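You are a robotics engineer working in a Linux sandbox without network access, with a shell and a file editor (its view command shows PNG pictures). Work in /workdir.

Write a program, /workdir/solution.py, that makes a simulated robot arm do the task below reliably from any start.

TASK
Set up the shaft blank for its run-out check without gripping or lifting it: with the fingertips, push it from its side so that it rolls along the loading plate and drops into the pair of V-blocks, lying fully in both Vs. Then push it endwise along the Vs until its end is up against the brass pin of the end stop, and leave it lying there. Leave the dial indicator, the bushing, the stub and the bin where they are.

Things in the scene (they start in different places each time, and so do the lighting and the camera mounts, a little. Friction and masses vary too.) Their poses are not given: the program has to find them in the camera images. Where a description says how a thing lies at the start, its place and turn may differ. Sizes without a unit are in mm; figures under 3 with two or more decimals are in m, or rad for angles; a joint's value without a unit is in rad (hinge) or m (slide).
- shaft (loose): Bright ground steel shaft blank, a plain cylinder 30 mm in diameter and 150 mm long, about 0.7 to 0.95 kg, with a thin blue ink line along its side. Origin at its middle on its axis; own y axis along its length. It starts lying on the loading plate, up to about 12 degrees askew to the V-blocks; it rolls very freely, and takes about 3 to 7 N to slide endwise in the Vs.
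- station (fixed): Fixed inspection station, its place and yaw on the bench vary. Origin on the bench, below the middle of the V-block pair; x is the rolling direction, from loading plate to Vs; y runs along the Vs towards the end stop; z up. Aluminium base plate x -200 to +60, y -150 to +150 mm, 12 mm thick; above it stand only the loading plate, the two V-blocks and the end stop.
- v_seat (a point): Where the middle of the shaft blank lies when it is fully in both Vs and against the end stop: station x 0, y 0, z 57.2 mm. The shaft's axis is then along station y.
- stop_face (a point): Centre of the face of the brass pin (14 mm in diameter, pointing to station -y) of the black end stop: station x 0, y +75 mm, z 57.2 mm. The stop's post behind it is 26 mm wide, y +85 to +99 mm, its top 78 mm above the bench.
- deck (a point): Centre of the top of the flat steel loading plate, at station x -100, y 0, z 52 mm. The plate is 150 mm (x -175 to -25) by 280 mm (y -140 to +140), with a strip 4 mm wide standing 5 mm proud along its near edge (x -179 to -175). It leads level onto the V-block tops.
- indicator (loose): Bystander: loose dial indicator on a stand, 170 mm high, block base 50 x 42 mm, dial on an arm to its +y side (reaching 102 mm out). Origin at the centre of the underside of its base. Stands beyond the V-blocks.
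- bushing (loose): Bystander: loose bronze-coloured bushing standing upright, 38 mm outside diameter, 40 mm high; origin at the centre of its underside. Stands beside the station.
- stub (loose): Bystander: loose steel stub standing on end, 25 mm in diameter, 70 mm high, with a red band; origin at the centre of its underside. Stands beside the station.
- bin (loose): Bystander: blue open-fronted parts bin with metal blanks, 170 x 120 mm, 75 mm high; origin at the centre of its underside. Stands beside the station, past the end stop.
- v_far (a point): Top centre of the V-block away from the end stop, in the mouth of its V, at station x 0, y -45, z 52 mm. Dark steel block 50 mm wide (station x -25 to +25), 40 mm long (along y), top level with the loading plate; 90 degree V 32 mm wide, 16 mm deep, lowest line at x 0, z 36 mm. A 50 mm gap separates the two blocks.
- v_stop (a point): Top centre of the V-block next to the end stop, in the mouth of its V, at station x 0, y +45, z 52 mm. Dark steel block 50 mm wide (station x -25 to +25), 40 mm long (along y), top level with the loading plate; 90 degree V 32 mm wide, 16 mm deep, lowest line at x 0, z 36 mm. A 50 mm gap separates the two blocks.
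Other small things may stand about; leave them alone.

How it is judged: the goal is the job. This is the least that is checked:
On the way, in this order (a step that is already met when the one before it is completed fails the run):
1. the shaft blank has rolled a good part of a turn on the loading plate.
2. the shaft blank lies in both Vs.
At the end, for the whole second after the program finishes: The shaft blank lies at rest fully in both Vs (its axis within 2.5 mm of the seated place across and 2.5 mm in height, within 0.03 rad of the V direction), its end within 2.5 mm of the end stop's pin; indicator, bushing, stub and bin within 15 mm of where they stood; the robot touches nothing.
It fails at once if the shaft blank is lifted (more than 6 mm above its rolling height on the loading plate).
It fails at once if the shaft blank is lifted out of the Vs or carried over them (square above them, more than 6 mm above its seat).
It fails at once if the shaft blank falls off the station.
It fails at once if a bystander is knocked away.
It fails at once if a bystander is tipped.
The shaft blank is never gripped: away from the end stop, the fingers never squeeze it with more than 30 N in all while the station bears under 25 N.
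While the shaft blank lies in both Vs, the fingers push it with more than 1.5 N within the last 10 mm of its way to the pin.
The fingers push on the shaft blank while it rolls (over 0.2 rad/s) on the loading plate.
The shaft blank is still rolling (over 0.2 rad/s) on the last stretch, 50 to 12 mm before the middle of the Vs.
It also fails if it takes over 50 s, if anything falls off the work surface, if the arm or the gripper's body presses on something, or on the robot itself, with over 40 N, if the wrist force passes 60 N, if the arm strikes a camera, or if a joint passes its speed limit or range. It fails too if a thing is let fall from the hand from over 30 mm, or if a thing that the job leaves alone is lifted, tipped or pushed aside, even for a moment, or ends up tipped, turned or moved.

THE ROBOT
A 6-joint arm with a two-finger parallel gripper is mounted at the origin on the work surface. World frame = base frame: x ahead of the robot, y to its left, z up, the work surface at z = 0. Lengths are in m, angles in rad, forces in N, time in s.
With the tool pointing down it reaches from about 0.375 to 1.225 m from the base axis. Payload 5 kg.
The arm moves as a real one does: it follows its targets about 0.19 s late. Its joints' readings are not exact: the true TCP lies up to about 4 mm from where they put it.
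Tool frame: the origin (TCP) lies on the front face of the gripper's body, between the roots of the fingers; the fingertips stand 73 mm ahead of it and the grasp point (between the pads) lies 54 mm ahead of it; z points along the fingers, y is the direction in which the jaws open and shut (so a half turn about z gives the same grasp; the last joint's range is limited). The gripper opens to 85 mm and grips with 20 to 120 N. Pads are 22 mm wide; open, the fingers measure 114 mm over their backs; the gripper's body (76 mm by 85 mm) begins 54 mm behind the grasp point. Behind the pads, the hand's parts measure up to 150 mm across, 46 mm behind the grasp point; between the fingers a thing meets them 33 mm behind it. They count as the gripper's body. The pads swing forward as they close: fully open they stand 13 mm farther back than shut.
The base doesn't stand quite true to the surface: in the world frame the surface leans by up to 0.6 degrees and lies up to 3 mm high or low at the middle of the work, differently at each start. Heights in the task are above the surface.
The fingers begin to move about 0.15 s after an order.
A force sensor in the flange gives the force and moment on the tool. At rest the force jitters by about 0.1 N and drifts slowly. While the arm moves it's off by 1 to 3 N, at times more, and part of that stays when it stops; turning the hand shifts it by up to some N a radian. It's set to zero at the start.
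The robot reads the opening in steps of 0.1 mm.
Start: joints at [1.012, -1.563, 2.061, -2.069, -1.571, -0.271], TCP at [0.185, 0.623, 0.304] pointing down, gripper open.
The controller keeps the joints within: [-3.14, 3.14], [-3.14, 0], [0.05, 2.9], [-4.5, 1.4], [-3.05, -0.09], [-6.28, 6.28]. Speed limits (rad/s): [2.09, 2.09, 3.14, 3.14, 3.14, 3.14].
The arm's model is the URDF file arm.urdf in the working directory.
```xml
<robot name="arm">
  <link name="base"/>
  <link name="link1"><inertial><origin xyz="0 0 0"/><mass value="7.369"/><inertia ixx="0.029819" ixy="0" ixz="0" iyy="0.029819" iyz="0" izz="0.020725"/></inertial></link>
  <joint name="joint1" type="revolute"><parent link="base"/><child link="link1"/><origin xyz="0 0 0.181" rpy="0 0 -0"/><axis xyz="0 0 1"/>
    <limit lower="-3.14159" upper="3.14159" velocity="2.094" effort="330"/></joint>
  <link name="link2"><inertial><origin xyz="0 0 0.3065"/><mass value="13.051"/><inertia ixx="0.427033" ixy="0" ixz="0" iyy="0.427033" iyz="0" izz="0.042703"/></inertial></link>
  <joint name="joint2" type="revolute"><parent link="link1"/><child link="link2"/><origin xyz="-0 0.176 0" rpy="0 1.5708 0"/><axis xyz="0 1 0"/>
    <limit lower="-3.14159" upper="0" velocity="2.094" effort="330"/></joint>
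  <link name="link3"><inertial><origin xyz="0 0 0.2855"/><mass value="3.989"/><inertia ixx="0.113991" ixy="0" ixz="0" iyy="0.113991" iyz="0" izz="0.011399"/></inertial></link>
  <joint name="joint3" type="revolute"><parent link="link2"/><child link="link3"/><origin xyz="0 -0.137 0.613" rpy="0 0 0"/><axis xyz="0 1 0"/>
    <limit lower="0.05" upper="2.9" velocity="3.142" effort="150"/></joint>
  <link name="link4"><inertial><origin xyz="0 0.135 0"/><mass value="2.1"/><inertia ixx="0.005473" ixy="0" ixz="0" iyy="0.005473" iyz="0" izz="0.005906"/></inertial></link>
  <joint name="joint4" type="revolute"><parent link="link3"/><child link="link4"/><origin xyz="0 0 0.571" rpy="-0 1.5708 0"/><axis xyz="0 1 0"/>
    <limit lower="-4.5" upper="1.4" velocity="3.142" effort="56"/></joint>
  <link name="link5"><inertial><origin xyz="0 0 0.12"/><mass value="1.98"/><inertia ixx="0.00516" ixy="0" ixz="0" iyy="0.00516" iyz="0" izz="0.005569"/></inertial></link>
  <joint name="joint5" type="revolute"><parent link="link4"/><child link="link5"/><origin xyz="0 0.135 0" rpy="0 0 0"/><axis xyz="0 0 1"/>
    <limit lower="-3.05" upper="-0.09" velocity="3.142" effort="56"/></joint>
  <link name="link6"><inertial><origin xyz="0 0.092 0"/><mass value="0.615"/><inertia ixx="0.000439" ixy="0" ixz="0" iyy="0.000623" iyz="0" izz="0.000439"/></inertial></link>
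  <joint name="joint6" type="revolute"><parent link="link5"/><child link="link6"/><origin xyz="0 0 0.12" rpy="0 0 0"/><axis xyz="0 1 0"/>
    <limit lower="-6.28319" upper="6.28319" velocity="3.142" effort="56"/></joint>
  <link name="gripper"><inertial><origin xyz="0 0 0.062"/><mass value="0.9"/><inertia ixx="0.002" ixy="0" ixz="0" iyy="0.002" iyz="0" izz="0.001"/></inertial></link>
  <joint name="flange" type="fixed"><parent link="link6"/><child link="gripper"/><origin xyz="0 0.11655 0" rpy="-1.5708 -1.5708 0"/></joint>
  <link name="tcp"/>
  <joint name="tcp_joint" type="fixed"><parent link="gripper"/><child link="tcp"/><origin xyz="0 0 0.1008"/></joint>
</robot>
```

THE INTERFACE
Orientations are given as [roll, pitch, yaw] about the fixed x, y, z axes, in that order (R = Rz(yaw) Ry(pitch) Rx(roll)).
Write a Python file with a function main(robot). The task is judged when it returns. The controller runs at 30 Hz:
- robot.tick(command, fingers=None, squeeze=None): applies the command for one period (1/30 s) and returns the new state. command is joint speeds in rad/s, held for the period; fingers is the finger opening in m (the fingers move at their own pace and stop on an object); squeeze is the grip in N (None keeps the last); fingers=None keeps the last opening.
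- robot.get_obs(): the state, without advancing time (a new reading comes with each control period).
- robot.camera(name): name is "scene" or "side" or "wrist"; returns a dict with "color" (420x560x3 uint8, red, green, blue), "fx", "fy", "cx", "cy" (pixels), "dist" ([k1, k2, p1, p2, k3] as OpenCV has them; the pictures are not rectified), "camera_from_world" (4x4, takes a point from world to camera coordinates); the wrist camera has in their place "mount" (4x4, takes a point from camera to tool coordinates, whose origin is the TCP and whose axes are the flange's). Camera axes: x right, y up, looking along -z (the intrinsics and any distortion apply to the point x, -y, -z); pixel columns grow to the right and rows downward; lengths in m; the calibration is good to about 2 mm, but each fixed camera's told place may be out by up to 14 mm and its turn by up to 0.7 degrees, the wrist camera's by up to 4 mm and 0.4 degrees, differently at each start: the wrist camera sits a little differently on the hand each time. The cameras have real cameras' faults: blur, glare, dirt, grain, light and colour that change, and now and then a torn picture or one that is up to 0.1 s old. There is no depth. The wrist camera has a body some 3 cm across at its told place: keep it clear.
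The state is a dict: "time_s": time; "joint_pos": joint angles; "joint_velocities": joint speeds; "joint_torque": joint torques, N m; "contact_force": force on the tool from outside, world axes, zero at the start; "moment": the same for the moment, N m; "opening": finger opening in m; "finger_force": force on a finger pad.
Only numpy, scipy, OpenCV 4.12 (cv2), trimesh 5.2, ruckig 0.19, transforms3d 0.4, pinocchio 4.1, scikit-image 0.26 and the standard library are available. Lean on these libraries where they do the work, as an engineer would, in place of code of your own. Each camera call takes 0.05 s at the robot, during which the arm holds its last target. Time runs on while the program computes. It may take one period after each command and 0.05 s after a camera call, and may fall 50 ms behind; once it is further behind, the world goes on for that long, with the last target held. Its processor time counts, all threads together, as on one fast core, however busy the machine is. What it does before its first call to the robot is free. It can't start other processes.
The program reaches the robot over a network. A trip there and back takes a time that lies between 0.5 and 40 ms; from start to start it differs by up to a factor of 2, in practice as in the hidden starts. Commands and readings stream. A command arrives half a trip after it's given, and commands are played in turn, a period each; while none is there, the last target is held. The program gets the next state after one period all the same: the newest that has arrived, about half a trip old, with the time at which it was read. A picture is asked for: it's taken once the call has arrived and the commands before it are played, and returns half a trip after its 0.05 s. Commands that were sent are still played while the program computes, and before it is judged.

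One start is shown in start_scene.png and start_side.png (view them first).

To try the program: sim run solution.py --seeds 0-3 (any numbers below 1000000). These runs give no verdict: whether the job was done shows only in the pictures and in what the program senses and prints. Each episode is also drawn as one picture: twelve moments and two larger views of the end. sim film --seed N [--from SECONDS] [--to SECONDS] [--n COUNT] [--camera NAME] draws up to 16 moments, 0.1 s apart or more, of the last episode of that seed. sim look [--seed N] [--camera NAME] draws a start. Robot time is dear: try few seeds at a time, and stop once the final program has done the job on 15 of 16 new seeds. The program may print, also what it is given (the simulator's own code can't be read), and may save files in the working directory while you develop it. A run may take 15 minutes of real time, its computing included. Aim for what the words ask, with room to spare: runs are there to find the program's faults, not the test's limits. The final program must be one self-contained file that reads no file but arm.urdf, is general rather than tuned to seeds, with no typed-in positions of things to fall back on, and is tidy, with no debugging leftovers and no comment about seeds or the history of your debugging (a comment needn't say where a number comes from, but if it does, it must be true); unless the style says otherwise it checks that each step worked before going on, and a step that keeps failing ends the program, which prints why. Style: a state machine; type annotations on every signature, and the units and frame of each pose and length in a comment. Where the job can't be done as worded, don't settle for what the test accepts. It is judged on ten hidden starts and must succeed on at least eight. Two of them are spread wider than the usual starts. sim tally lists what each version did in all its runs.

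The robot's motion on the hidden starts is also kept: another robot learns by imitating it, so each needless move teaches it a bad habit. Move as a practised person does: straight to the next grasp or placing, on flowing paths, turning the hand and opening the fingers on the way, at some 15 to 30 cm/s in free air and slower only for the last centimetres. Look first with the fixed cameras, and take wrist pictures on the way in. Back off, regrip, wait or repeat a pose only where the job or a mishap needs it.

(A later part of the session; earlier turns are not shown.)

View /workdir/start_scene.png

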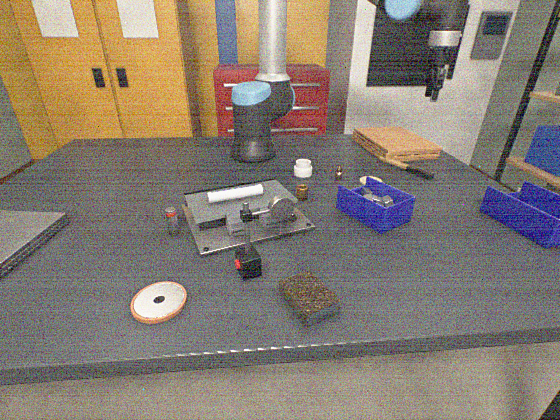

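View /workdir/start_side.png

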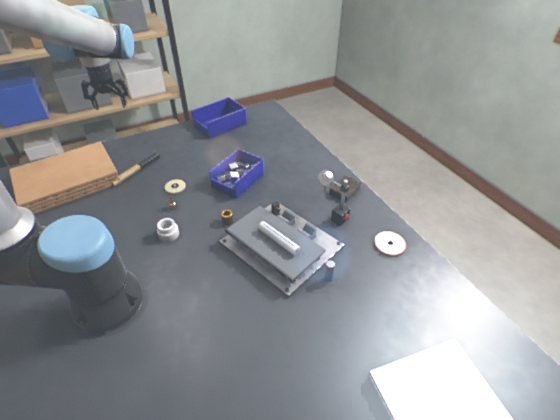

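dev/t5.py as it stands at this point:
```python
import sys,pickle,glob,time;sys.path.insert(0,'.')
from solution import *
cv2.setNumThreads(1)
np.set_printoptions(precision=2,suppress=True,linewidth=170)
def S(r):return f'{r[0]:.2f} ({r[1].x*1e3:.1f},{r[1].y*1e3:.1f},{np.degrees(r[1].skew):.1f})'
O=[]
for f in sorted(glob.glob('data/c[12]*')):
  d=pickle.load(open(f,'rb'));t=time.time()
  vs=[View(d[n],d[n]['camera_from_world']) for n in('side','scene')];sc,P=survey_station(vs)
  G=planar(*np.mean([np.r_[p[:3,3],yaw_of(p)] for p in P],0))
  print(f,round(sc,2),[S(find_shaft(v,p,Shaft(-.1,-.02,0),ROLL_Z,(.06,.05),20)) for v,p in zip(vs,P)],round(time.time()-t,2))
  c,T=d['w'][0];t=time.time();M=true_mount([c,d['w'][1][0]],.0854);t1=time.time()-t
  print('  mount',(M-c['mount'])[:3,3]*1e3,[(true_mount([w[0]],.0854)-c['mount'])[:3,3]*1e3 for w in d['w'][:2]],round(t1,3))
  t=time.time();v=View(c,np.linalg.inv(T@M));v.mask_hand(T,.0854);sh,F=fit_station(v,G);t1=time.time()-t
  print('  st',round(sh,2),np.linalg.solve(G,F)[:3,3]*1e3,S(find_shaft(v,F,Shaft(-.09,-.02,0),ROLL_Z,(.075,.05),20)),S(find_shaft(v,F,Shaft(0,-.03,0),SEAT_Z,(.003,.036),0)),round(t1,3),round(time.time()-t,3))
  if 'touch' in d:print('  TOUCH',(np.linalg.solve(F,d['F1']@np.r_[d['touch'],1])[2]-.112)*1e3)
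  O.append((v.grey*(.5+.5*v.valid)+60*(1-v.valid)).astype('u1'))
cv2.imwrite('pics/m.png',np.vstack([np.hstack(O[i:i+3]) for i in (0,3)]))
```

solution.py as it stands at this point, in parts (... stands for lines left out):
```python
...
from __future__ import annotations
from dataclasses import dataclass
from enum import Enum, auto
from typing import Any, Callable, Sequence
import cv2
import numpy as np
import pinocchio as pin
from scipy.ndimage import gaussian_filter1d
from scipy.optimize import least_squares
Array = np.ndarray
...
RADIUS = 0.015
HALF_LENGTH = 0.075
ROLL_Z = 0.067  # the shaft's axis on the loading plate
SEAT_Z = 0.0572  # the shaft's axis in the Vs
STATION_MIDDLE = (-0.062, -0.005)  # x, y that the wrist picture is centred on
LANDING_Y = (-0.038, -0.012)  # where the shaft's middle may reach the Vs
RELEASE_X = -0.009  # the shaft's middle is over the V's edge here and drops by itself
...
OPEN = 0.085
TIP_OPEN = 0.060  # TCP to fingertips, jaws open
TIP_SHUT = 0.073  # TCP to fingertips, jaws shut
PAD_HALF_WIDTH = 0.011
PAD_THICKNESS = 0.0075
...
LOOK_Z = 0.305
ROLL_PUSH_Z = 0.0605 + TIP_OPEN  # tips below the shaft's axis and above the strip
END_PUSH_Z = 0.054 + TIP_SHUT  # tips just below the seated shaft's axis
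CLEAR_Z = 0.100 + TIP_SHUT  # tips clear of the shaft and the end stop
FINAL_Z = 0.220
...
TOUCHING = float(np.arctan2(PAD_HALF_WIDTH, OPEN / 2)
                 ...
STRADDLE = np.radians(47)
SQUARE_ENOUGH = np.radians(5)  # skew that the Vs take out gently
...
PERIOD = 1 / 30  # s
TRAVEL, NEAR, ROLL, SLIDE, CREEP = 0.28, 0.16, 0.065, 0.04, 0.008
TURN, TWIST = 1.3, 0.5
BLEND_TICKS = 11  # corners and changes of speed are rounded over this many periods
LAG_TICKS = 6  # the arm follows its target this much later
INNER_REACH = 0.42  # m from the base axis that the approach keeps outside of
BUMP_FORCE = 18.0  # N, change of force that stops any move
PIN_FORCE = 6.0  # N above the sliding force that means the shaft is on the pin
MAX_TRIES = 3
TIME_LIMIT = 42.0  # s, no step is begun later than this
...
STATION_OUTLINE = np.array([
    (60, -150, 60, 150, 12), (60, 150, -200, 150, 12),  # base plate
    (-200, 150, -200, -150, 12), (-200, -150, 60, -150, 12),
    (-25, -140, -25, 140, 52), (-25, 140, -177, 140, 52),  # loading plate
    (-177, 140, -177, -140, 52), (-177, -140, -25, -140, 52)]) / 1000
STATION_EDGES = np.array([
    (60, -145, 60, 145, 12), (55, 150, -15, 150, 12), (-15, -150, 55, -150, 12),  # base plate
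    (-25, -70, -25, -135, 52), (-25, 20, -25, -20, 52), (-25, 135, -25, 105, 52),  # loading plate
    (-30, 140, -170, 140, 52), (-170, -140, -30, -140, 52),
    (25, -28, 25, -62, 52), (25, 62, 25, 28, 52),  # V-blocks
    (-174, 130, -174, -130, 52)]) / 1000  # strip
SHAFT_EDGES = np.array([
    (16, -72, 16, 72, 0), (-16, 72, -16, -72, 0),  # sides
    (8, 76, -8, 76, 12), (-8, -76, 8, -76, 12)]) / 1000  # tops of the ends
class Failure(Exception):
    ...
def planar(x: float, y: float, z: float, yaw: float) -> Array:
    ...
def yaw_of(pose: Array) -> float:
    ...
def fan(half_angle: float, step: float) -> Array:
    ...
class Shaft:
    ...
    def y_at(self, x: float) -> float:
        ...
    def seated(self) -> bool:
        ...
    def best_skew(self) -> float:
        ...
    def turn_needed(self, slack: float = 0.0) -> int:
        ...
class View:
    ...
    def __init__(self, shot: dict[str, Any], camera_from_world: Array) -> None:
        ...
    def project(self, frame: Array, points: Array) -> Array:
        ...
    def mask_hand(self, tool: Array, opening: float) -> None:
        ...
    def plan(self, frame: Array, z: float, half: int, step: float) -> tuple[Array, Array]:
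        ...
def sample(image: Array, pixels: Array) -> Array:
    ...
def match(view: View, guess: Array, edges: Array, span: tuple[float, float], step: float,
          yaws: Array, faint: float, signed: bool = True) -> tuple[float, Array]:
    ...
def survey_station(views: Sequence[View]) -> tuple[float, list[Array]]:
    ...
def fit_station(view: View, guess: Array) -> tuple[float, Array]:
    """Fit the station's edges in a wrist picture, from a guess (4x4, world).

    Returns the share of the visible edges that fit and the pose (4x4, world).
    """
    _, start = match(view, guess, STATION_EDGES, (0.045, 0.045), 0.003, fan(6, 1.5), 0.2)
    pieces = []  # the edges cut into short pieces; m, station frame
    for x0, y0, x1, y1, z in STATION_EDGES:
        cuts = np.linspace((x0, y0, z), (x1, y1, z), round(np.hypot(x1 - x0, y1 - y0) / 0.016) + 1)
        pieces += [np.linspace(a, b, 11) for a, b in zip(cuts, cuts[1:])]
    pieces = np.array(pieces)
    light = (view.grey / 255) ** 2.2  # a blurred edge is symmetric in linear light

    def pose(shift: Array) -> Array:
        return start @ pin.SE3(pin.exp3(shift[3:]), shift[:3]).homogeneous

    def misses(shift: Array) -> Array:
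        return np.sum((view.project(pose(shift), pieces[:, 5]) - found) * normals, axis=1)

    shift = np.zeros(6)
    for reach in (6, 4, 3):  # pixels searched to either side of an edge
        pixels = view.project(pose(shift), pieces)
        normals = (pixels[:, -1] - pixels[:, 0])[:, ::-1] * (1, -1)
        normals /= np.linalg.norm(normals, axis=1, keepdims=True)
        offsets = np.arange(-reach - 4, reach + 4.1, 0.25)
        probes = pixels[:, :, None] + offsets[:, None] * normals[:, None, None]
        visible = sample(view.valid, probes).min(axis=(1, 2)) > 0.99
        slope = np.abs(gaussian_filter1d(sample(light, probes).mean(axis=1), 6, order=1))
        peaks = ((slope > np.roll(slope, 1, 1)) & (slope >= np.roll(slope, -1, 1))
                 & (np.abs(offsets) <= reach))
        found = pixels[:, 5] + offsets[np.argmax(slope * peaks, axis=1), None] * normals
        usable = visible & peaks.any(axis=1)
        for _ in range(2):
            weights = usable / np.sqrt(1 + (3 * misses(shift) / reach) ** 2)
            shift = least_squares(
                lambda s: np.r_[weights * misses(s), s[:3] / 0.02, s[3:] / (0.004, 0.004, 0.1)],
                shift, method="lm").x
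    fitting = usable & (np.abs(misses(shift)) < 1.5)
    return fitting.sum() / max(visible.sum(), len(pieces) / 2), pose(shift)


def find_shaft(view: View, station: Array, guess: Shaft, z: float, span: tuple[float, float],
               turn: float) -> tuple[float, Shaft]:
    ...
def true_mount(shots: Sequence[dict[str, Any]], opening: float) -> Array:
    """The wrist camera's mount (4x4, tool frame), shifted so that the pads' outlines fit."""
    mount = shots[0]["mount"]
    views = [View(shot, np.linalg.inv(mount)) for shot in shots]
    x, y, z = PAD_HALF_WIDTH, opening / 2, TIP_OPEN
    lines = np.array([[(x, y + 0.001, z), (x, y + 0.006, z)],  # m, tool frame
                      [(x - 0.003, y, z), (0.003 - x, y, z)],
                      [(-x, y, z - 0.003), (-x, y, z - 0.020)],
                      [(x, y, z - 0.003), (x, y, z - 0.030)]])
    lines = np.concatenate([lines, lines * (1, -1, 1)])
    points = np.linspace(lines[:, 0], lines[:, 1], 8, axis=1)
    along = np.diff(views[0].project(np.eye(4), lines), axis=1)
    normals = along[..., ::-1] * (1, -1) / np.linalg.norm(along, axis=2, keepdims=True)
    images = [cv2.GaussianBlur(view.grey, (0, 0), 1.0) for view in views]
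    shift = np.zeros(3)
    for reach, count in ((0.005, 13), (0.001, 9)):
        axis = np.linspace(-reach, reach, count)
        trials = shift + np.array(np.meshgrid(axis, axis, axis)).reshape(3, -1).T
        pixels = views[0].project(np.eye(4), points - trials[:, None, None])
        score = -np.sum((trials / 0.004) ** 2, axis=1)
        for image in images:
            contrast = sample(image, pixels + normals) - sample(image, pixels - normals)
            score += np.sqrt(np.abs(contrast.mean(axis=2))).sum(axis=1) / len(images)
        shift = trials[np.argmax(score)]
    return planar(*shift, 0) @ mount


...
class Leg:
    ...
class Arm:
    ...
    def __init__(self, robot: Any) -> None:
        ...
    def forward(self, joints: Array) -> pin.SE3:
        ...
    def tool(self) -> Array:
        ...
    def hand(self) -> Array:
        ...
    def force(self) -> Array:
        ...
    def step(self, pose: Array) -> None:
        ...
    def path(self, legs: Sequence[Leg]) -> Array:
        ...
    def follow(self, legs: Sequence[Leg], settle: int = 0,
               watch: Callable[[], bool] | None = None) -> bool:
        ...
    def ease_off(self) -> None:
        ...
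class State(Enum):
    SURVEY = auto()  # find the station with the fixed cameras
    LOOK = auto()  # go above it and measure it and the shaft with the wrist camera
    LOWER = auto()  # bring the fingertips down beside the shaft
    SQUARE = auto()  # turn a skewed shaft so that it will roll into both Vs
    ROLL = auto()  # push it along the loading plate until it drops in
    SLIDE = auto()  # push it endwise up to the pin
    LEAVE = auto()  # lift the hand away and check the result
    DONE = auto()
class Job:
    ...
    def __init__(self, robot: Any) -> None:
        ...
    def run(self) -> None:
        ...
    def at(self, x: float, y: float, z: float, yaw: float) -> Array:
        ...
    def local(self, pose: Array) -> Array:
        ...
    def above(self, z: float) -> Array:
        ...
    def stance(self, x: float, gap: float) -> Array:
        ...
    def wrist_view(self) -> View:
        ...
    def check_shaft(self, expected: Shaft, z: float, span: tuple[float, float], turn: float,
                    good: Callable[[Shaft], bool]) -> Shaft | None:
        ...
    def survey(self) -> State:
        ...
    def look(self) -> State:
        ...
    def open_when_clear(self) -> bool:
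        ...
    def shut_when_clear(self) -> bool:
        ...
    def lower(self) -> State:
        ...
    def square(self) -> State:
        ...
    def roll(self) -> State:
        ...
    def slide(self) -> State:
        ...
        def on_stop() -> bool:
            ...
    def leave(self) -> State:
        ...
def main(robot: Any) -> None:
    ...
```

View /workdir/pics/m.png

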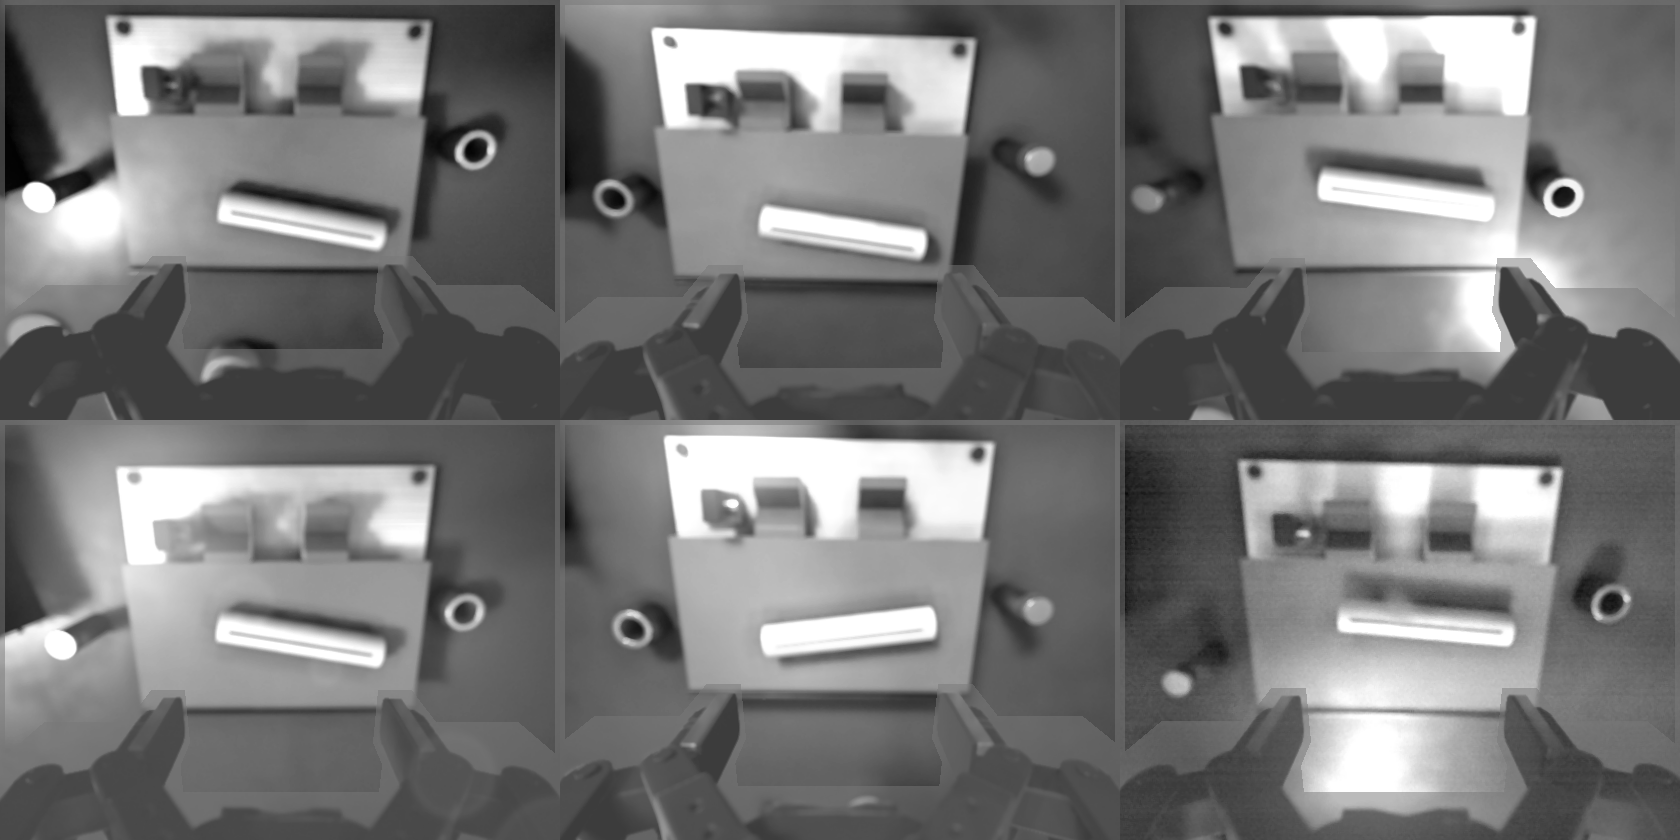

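```bash
cd /workdir; mkdir -p data/w; for s in $(seq 0 23); do f=$(sim look --seed $s --camera wrist | awk '{print $2}'); cp $f data/w/$s.png; done
cat > dev/t6.py <<'E'
import sys,pickle,glob,time;sys.path.insert(0,'.')
from solution import *
np.set_printoptions(precision=2,suppress=True,linewidth=170)
c=pickle.load(open(glob.glob('data/c0*')[0],'rb'))['wrist'];R=[];A=[]
for s in range(24):
    c['color']=cv2.imread(f'data/w/{s}.png')[...,::-1].copy();M=true_mount([c],.0854);t=(M-c['mount'])[:3,3]*1e3;R.append(t);print(s,t,np.linalg.norm(t).round(1))
    v=View(c,np.linalg.inv(M));A.append(np.array([v.project(np.eye(4),np.array(p)) for p in([.011,.0427,.06],[.011,-.0427,.06],[-.011,-.0427,.06])]));A[-1]=(A[-1],v)
print(np.mean(R,0),np.std(R,0))
ref=np.mean([a for a,v in A],0);S=0
for a,v in A:
    H=cv2.estimateAffinePartial2D(a.astype('f4'),(ref*3+1).astype('f4'),method=cv2.LMEDS)[0];g=cv2.warpAffine(v.grey,H,(1680,1260),flags=cv2.INTER_CUBIC);S=S+g
im=cv2.cvtColor((255*(S/S[700:].max()).clip(0,1)**.8).astype('u1'),cv2.COLOR_GRAY2BGR)
M=c['mount'].copy();M[:3,3]+=np.mean(R,0)/1e3;v=View(c,np.linalg.inv(M))
for s in(1,-1):
    P=np.array([(11,42.7,30),(11,42.7,60),(11,50,60),(11,42.7,60),(-11,42.7,60),(-11,42.7,35)])*[1,s,1]/1e3
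    cv2.polylines(im,[(v.project(np.eye(4),P)*3+1).round().astype('i4')],False,(0,0,255))
cv2.imwrite('pics/m.png',im[740:])
E
python3 dev/t6.py
```

View /workdir/pics/m.png

```text
0 [ 2.5  -0.58  5.25] 5.8
1 [2.5  3.58 3.08] 5.3
2 [4.17 0.   1.92] 4.6
3 [0.83 0.25 4.42] 4.5
4 [-0.58  0.83  0.92] 1.4
5 [-2.25  0.    1.67] 2.8
6 [ 0.92 -0.25  5.17] 5.3
7 [0.83 1.92 3.67] 4.2
8 [1.67 2.25 3.58] 4.5
9 [ 0.83 -0.58  3.58] 3.7
10 [3.08 3.58 1.08] 4.8
11 [3.58 0.   2.  ] 4.1
12 [-0.58  1.08  5.  ] 5.1
13 [ 0.92 -1.17  4.33] 4.6
14 [ 3.   -0.5   3.08] 4.3
15 [0.58 4.17 4.92] 6.5
16 [3.08 1.42 4.67] 5.8
17 [-1.92  1.67  5.25] 5.8
18 [3.08 0.25 5.5 ] 6.3
19 [2.25 3.   1.92] 4.2
20 [1.33 0.58 3.42] 3.7
21 [-0.58  0.58  3.67] 3.8
22 [2.   0.25 2.17] 3.0
23 [2.25 0.   5.25] 5.7
[1.4  0.93 3.56] [1.66 1.44 1.42]
```

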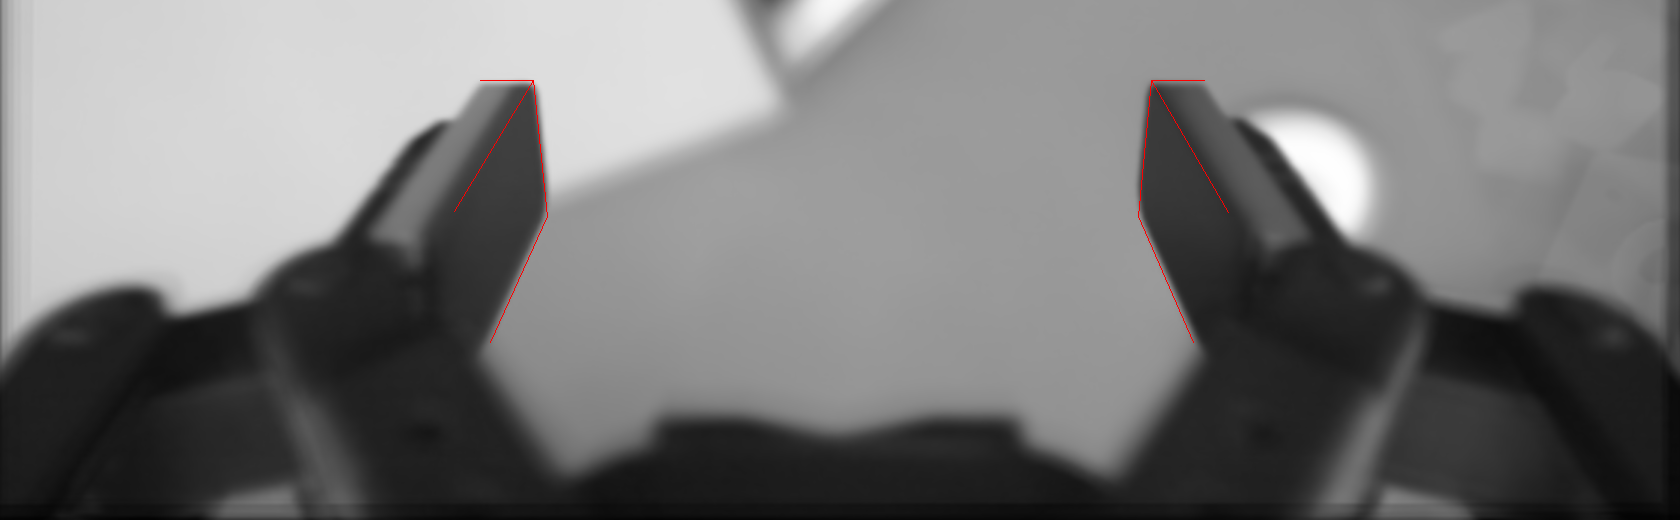

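```bash
cd /workdir; python3 - <<'E'
s=open('solution.py').read()
s=s.replace("x, y, z = PAD_HALF_WIDTH, opening / 2, TIP_OPEN","x, y, z = PAD_HALF_WIDTH - 0.0005, opening / 2 + 0.0005, TIP_OPEN  # corners are rounded")
s=s.replace("[(x, y, z - 0.003), (x, y, z - 0.030)]])","[(x, y + 0.002, z - 0.003), (x, y + 0.002, z - 0.030)]])")
s=s.replace("""        slope = np.abs(gaussian_filter1d(sample(light, probes).mean(axis=1), 6, order=1))
""","""        slope = gaussian_filter1d(sample(light, probes).mean(axis=1), 6, order=1)
        slope = np.maximum(slope, -0.2 * slope)  # shadow and glare can swap the brighter side
""")
s=s.replace("visible = sample(view.valid, probes).min(axis=(1, 2)) > 0.99","visible = sample(view.valid, probes[:, :, 16:-16]).min(axis=(1, 2)) > 0.99")
open('solution.py','w').write(s)
E
python3 dev/t6.py | tail -25;python3 dev/t5.py | grep -v data
```

```text
0 [ 3.58 -0.58  3.08] 4.8
1 [3.08 3.58 1.17] 4.9
2 [ 5.   0.5 -0.5] 5.0
3 [1.42 1.08 2.42] 3.0
4 [ 0.25  0.58 -0.83] 1.0
5 [-1.08 -0.25 -0.92] 1.4
6 [2.25 0.   2.75] 3.6
7 [1.67 2.17 1.67] 3.2
8 [2.5  2.5  1.42] 3.8
9 [ 1.67 -0.83  1.67] 2.5
10 [ 3.92  3.33 -1.08] 5.3
11 [ 4.75 -0.25 -0.08] 4.8
12 [0.08 1.33 3.25] 3.5
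13 [ 1.92 -1.08  2.  ] 3.0
14 [3.08 0.   1.92] 3.6
15 [0.58 4.5  3.83] 5.9
16 [3.58 1.67 2.83] 4.9
17 [-0.83  1.67  2.5 ] 3.1
18 [3.58 0.25 3.67] 5.1
19 [2.5  3.08 0.58] 4.0
20 [1.08 0.83 2.25] 2.6
21 [0.25 0.83 1.42] 1.7
22 [ 3.08  0.58 -0.58] 3.2
23 [2.25 0.58 4.17] 4.8
[2.09 1.09 1.61] [1.61 1.44 1.56]
  mount [-1.67 -0.25  0.  ] [array([-1.67, -0.25, -0.25]), array([-1.67, -0.25,  0.25])] 0.027
  st 0.63 [ 1.58 -0.3  -4.81] 0.97 (-123.7,-32.3,-9.5) 0.37 (0.1,-54.0,1.0) 0.032 0.069
  mount [0.83 0.25 3.58] [array([0.83, 0.25, 3.58]), array([1.17, 0.58, 3.  ])] 0.027
  st 0.97 [-10.2    5.49  -8.68] 0.96 (-116.7,-30.4,-8.0) 0.22 (4.0,-55.0,-1.0) 0.03 0.069
  mount [ 0.5   0.58 -1.33] [array([ 0.58,  0.58, -1.92]), array([ 0.25,  0.58, -0.83])] 0.026
  st 0.96 [13.71  9.9  -2.64] 0.93 (-93.8,-32.6,-8.5) 0.27 (5.0,-55.0,0.5) 0.027 0.065
  mount [4.42 0.25 0.58] [array([4.42, 0.25, 0.58]), array([4.17, 0.25, 1.08])] 0.027
  st 0.78 [ -5.5  -11.96  -5.25] 0.96 (-94.5,-22.3,-10.0) 0.37 (5.1,-53.9,1.5) 0.031 0.067
  mount [1.67 1.92 1.67] [array([1.42, 1.92, 1.67]), array([1.67, 1.92, 1.75])] 0.026
  st 0.86 [16.27 -7.61 -2.38] 0.96 (-106.4,-18.3,7.5) 0.23 (3.9,-53.0,-1.5) 0.03 0.067
  mount [ 1.42 -0.5   4.08] [array([ 1.42, -0.5 ,  3.33]), array([ 1.42, -0.25,  3.83])] 0.025
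  st 0.97 [-4.86 -4.02 -3.93] 0.93 (-77.3,-24.9,-4.0) 0.25 (5.0,-53.0,-0.0) 0.029 0.065
  mount [-1.67 -0.25 -0.5 ] [array([-1.67, -0.25, -0.58]), array([-1.92, -0.25,  1.08])] 0.02
  st 0.63 [-2.33  0.78 -4.74] 0.93 (-119.4,-31.1,-10.0) 0.39 (3.1,-54.0,1.5) 0.026 0.06
  TOUCH 1.4349369307058157
  mount [ 1.67 -0.5   3.58] [array([ 1.42, -0.25,  3.33]), array([-1.08, -0.25,  0.25])] 0.023
  st 0.75 [-3.83 -4.03 -2.9 ] 0.93 (-78.3,-24.8,-4.0) 0.30 (5.0,-51.0,-0.5) 0.027 0.058
  TOUCH 2.1565103090291498
  mount [4.42 0.25 0.58] [array([4.42, 0.25, 0.58]), array([3.58, 0.25, 3.58])] 0.022
  st 0.8 [ -5.52 -11.95  -5.55] 0.95 (-94.5,-22.3,-10.0) 0.33 (5.0,-52.0,-0.5) 0.025 0.058
  TOUCH 1.3689493353460231
```

```bash
cd /workdir; sed -i 's|opening / 2 + 0.0005, TIP_OPEN|opening / 2 + 0.001, TIP_OPEN|' solution.py
cat > dev/t7.py <<'E'
import sys,pickle,glob,time;sys.path.insert(0,'.')
from solution import *
def draw(v,F,E,im,col,k):
    for x0,y0,x1,y1,z in E:
        a,b=(v.project(F,np.array([(x0,y0,z),(x1,y1,z)]))*k+(k-1)/2).round().astype(int);cv2.line(im,tuple(a),tuple(b),col)
if __name__=='__main__':
  O=[]
  for f in sorted(glob.glob('data/c2*'))+sorted(glob.glob('data/c1*'))[:1]:
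    d=pickle.load(open(f,'rb'));c,T=d['w'][0];M=true_mount([c],.0854);v=View(c,np.linalg.inv(T@M));v.mask_hand(T,.0854)
    sh,F=fit_station(v,d['F']);s,F0=match(v,d['F'],STATION_EDGES,(0.045, 0.045), 0.003, fan(6, 1.5), 0.2);print(sh,s)
    im=cv2.cvtColor(cv2.resize(v.grey,None,fx=2.4,fy=2.4).astype('u1'),cv2.COLOR_GRAY2BGR);draw(v,F0,STATION_EDGES,im,(0,200,0),2.4);draw(v,F,STATION_EDGES,im,(0,0,255),2.4);O.append(im[:740,220:1120])
  cv2.imwrite('pics/m.png',np.vstack([np.hstack(O[i:i+2]) for i in (0,2)]))
E
python3 dev/t7.py
```

View /workdir/pics/m.png

```text
0.8461538461538461 0.5963182748832914
0.8571428571428571 0.6888629039181323
0.890625 0.6063425788251067
0.7538461538461538 0.6692730544164688
```

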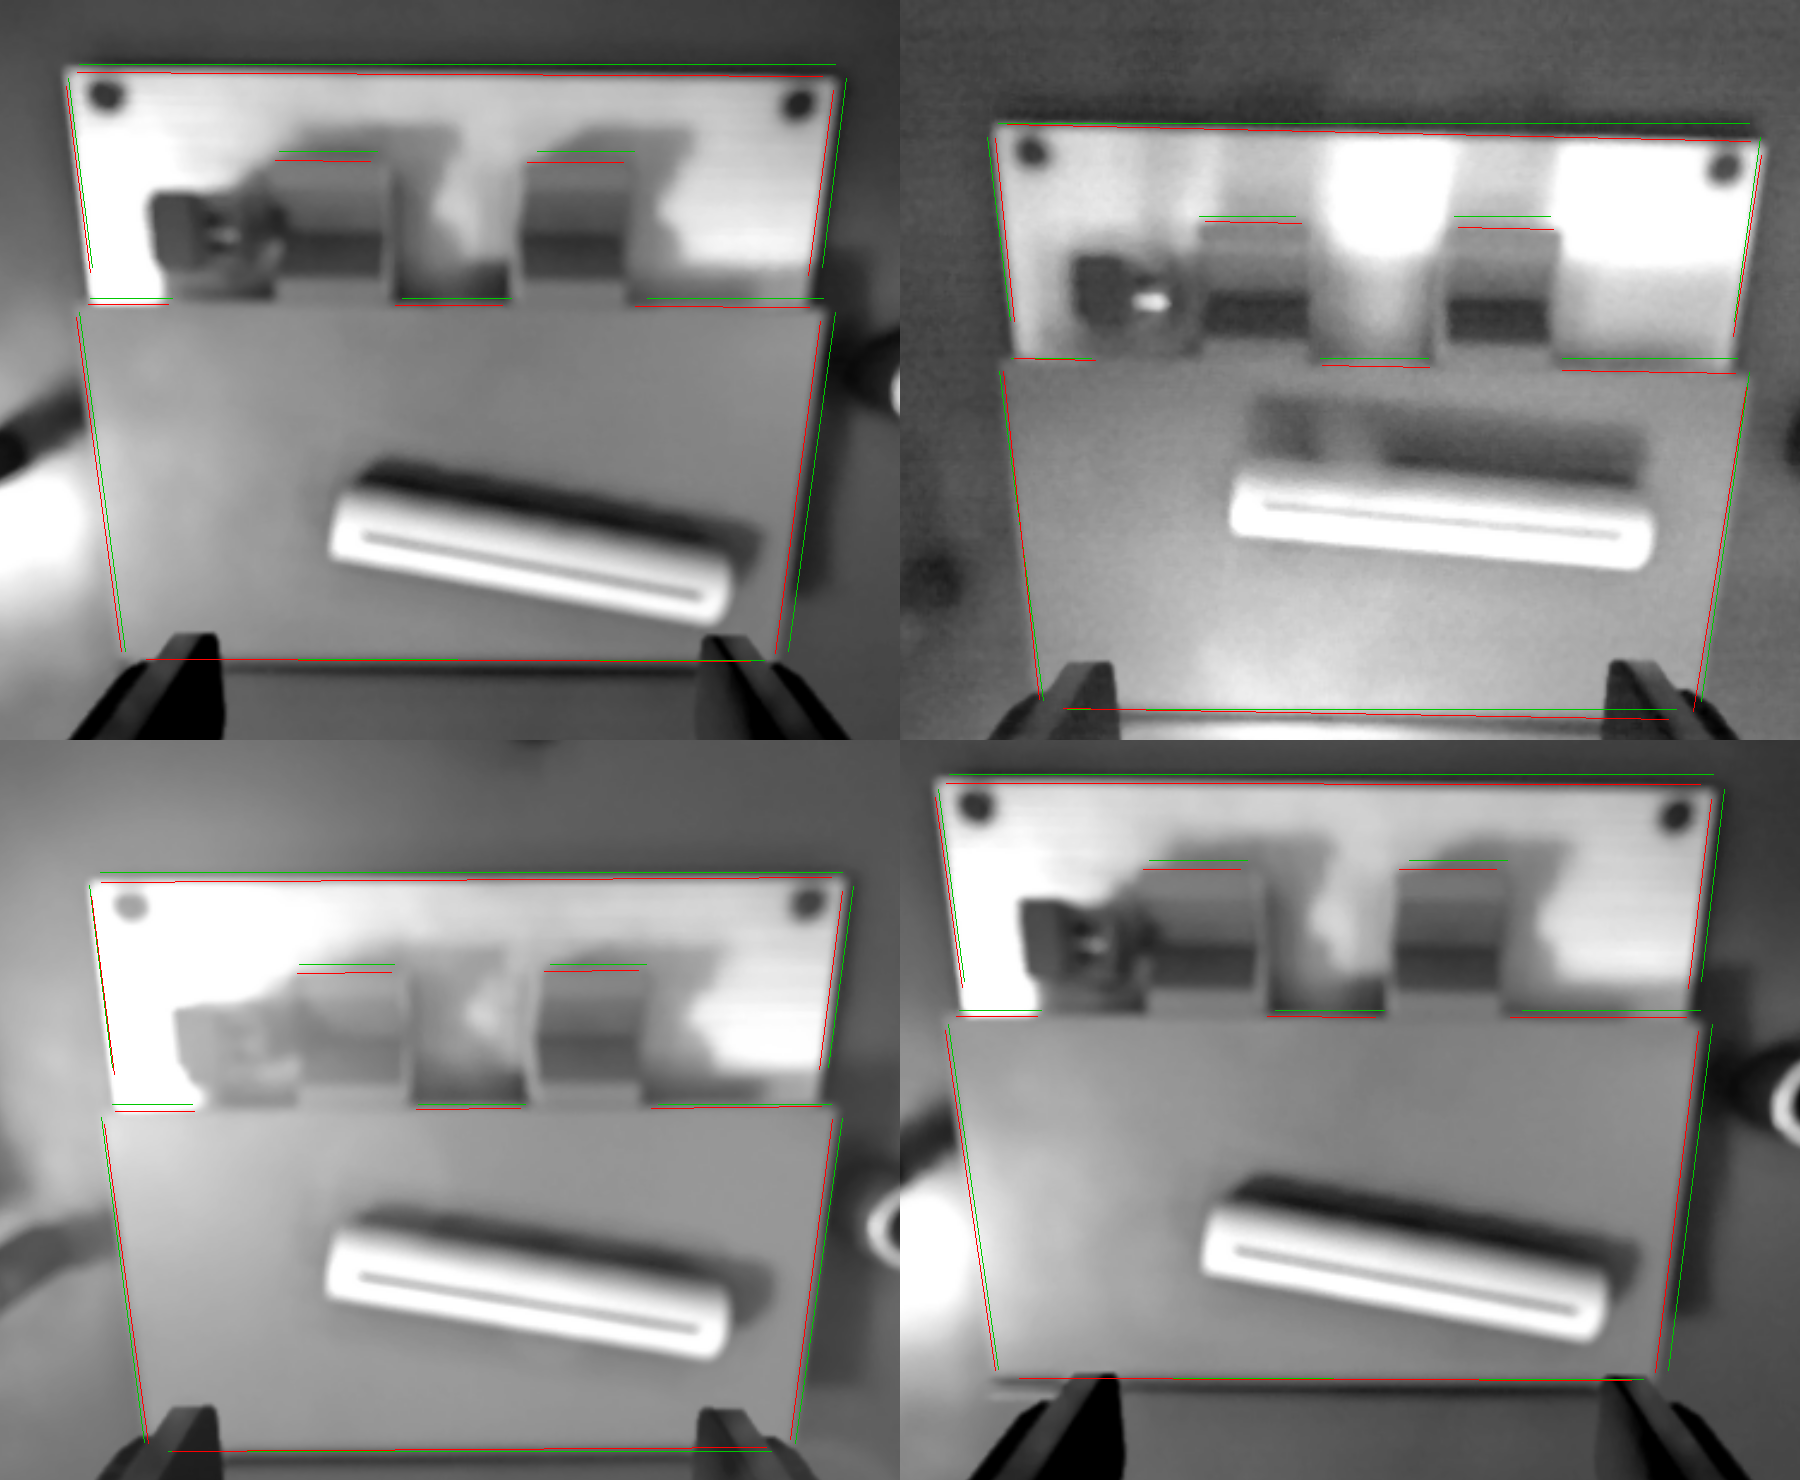

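```bash
cd /workdir; sed -i 's|for reach in (6, 4, 3):|for reach in (9, 6, 4, 3):|' solution.py
cat > dev/t8.py <<'E'
import sys,pickle,glob,time;sys.path.insert(0,'.')
from solution import *
np.set_printoptions(precision=2,suppress=True,linewidth=170);rng=np.random.default_rng(0)
for f in sorted(glob.glob('data/c[12]*')):
    d=pickle.load(open(f,'rb'));c,T=d['w'][0];M=true_mount([c],.0854);v=View(c,np.linalg.inv(T@M));v.mask_hand(T,.0854)
    sh,F=fit_station(v,d['F']);R=[]
    for i in range(10):
        s,G=fit_station(v,F@planar(*rng.uniform(-1,1,4)*[.025,.025,.008,.06]));D=np.linalg.solve(F,G);R.append([s,*((D@[-.08,0,.05,1])[:3]-[-.08,0,.05])*1e3,yaw_of(D)*57.3])
    print(np.mean(R,0),np.ptp(R,axis=0),(np.linalg.solve(F,d['F1']@np.r_[d['touch'],1])[2]-.112)*1e3 if 'touch' in d else '')
E
python3 dev/t8.py
cat > dev/rec.py <<'E'
"""Runs solution.py unchanged while recording what it senses."""
import pickle,sys,time,numpy as np
sys.path.insert(0,'/workdir')
import solution as S
class Rec:
    def __init__(s,r):s.r=r;s.log=[];s.shots=[];s.job=None
    def get_obs(s):return s.r.get_obs()
    def tick(s,c,**k):
        o=s.r.tick(c,**k);s.log.append((o,s.name));return o
    def camera(s,n):
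        c=s.r.camera(n);j=s.job
        s.shots.append(dict(n=n,c=c,o=s.r.get_obs(),state=getattr(s,'name',''),st=getattr(j,'station',None),shaft=vars(j.shaft).copy() if hasattr(j,'shaft') else None));return c
def main(robot):
    S.cv2.setNumThreads(1);r=Rec(robot);j=S.Job(r);r.job=j;fs=S.find_shaft;ft=S.fit_station;seen=[]
    def find(*a):
        s,h=fs(*a);seen.append(f'{s:.2f}({h.x*1e3:.1f},{h.y*1e3:.1f},{np.degrees(h.skew):.1f})');return s,h
    def fit(*a):
        s,F=ft(*a);seen.append(f'st{s:.2f}{np.round(np.linalg.solve(a[1],F)[:3,3]*1e3)}');return s,F
    S.find_shaft=find;S.fit_station=fit
    for n in('survey','look','lower','square','roll','slide','leave'):
        def wrap(f=getattr(j,n),n=n):
            r.name=n;seen.clear();k=len(r.log)
            try:return f()
            finally:
                x=''
                if len(r.log)>k:
                    Fo=np.array([o['contact_force'] for o,_ in r.log[k:]]);x=f'dF{np.linalg.norm(Fo-Fo[0],axis=1).max():.0f} at {np.round(j.local(j.arm.hand())*[1e3,1e3,1e3,57.3],1)}'
                print(f"{n} t{j.arm.state['time_s']:.1f} s{j.sense}",*seen,x)
        setattr(j,n,wrap)
    j.run()
    name=f'{j.station[0,3]*1e3:.0f}_{j.station[1,3]*1e3:.0f}_{int(time.time())%100000}';print(name,round(np.degrees(S.yaw_of(j.station))))
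    pickle.dump(dict(log=r.log,shots=r.shots,station=j.station,mount=j.mount),open(f'/workdir/data/r_{name}.pkl','wb'))
E
sim run dev/rec.py --seeds 5-7
```

```text
[ 0.92 -0.02 -0.22  0.01  0.  ] [0.   0.03 0.02 0.04 0.01] 
[ 0.98 -0.14 -0.28 -0.07 -0.  ] [0.   0.02 0.05 0.08 0.03] 
[ 0.95  0.01  0.06 -0.02  0.01] [0.01 0.03 0.04 0.07 0.03] 
[ 0.89 -0.03 -0.16  0.05  0.01] [0.   0.01 0.04 0.05 0.02] 
[ 0.93 -0.08 -0.32  0.04 -0.03] [0.03 0.03 0.04 0.04 0.01] 
[ 0.96  0.08 -0.05  0.23 -0.02] [0.02 0.04 0.02 0.04 0.01] 
[ 0.91 -0.01 -0.16  0.09  0.01] [0.   0.03 0.07 0.1  0.02] 1.613734107044948
[ 0.92  0.06 -0.02  0.13 -0.01] [0.02 0.03 0.03 0.07 0.01] 1.0609622066700823
[ 0.87  0.2  -0.09  0.2   0.09] [0.19 1.92 0.12 1.72 0.85] 0.7774328601017066
seed 5: ran (19.8 s, 0.68 s of it while the program computed)
  peaks (forces smoothed over 0.04 s; joint_speed as a share of its limit): {'wrist_N': 21.59, 'joint_speed': 0.5}
  printed:
    survey t0.0 s1 0.58(-118.9,-35.0,-9.5) 
    look t3.5 s1 st0.85[-3. -3. -5.] 0.97(-119.4,-31.1,-10.0) 0.28(5.0,-65.0,-1.0) dF10 at [-73.6  14.7 310.5 -46.2]
    lower t5.0 s1 dF4 at [-119.3  -31.1  124.   -57. ]
    square t6.4 s1 0.55(-123.3,-33.2,2.0) dF2 at [-119.4  -31.1  120.5  -34.7]
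    roll t8.8 s1 0.63(-3.8,-32.7,3.0) dF4 at [ -0.8 -29.  120.5 -45. ]
    slide t12.3 s1 dF20 at [ 1.000e-01 -8.530e+01  1.272e+02 -0.000e+00]
    leave t12.6 s1 dF22 at [ 1.000e-01 -8.700e+01  1.278e+02 -0.000e+00]
    LEAVE failed: the hand met something in its way.
    look t14.5 s1 st0.84[-1.  1.  0.] 0.48(-153.7,-58.2,0.5) 0.94(0.0,-0.0,0.0) dF4 at [-75.6  10.9 304.8 -46.8]
    slide t17.2 s1 dF10 at [  0.  -85.9 127.   -0. ]
    leave t18.5 s1 0.83(-2.0,4.0,0.0) dF14 at [ 1.000e-01 -9.420e+01  2.191e+02 -0.000e+00]
    The shaft lies in both Vs, against the end stop.
    545_55_23020 -13
seed 6: ran (22.52 s, 0.73 s of it while the program computed)
  peaks (forces smoothed over 0.04 s; joint_speed as a share of its limit): {'wrist_N': 19.99, 'joint_speed': 0.32}
  printed:
    survey t0.0 s0 0.94(-77.1,-21.6,-3.5) 
    look t4.3 s0 st0.94[-4. -5. -2.] 0.94(-77.4,-25.9,-4.0) 0.27(5.0,-52.0,0.5) dF9 at [-8.160e+01 -1.000e-01  3.071e+02  4.000e-01]
    lower t5.8 s0 dF3 at [-114.2  -23.3  123.8    0. ]
    roll t7.6 s0 0.67(-3.9,-27.5,-1.5) dF8 at [-38.2 -28.6 120.5   0. ]
    slide t10.7 s0 dF22 at [  0.3 -87.9 127.5  -0. ]
    leave t11.0 s0 dF20 at [ 1.000e-01 -8.960e+01  1.278e+02 -0.000e+00]
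    LEAVE failed: the hand met something in its way.
    look t12.8 s0 st0.79[-1.  1.  1.] 0.41(-149.5,-6.9,-0.5) 0.64(1.0,-0.1,-1.0) dF3 at [-82.6  -5.8 303.6   0. ]
    slide t15.3 s0 dF19 at [  0.2 -88.6 127.3  -0. ]
    leave t15.6 s0 dF18 at [ -0.  -91.2 128.3   0. ]
    LEAVE failed: the hand met something in its way.
    look t17.4 s0 st0.79[ 0.  0. -1.] 0.40(-149.4,-3.9,-1.5) 0.63(1.0,-0.1,-1.5) dF3 at [-8.470e+01 -4.900e+00  3.049e+02 -1.000e-01]
    slide t19.9 s0 dF19 at [  0.2 -88.6 127.3  -0. ]
    leave t21.2 s0 0.86(-1.7,0.1,-0.5) dF18 at [ 1.000e-01 -9.700e+01  2.191e+02  0.000e+00]
    The shaft lies in both Vs, against the end stop.
    614_-142_23024 -7
seed 7: ran (21.66 s, 0.78 s of it while the program computed)
  peaks (forces smoothed over 0.04 s; joint_speed as a share of its limit): {'wrist_N': 33.95, 'joint_speed': 0.33}
  printed:
    survey t0.0 s-1 0.78(-105.3,-17.5,5.5) 
    look t3.5 s-1 st0.97[17. -8. -2.] 0.96(-106.4,-17.7,7.5) 0.17(3.0,-47.0,-1.5) dF5 at [-94.2 -13.9 306.6  47.8]
    lower t4.9 s-1 dF3 at [-106.4  -17.7  124.2   54.5]
    square t6.2 s-1 0.59(-105.4,-15.7,1.4) dF2 at [-106.4  -17.7  120.5   34.5]
    roll t8.4 s-1 0.68(-1.0,-14.5,-0.5) dF3 at [ -0.8 -13.2 120.5  48.4]
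    slide t11.2 s-1 dF34 at [ 1.000e-01 -8.840e+01  1.271e+02 -0.000e+00]
    leave t11.4 s-1 dF29 at [  0.  -89.7 127.3  -0. ]
    LEAVE failed: the hand met something in its way.
    look t13.3 s-1 st0.95[-1.  1.  0.] 0.47(-151.9,-52.2,1.0) 0.65(-1.0,-0.0,0.0) dF4 at [-75.7 -22.  304.4  46.6]
    slide t15.7 s-1 dF33 at [ 1.00e-01 -8.93e+01  1.27e+02 -0.00e+00]
    SLIDE failed: the hand met something in its way.
    look t16.0 s-1 dF21 at [-1.000e-01 -9.010e+01  1.293e+02 -0.000e+00]
    LOOK failed: the hand met something in its way.
    look t17.9 s-1 st0.98[-0. -0. -0.] 0.47(-151.9,-51.2,0.5) 0.64(0.0,-0.0,0.5) dF11 at [-76.5 -21.5 304.8  46.8]
    slide t20.4 s-1 dF39 at [ 1.00e-01 -8.91e+01  1.27e+02 -1.00e-01]
    SLIDE failed: the hand met something in its way.
    Giving up at LOOK: the hand met something in its way.
    611_121_23022 -16
seed 5 drawn, picture: /workdir/pics/film_13_5.png
seed 6 drawn, picture: /workdir/pics/film_13_6.png
seed 7 drawn, picture: /workdir/pics/film_13_7.png
3 run
```

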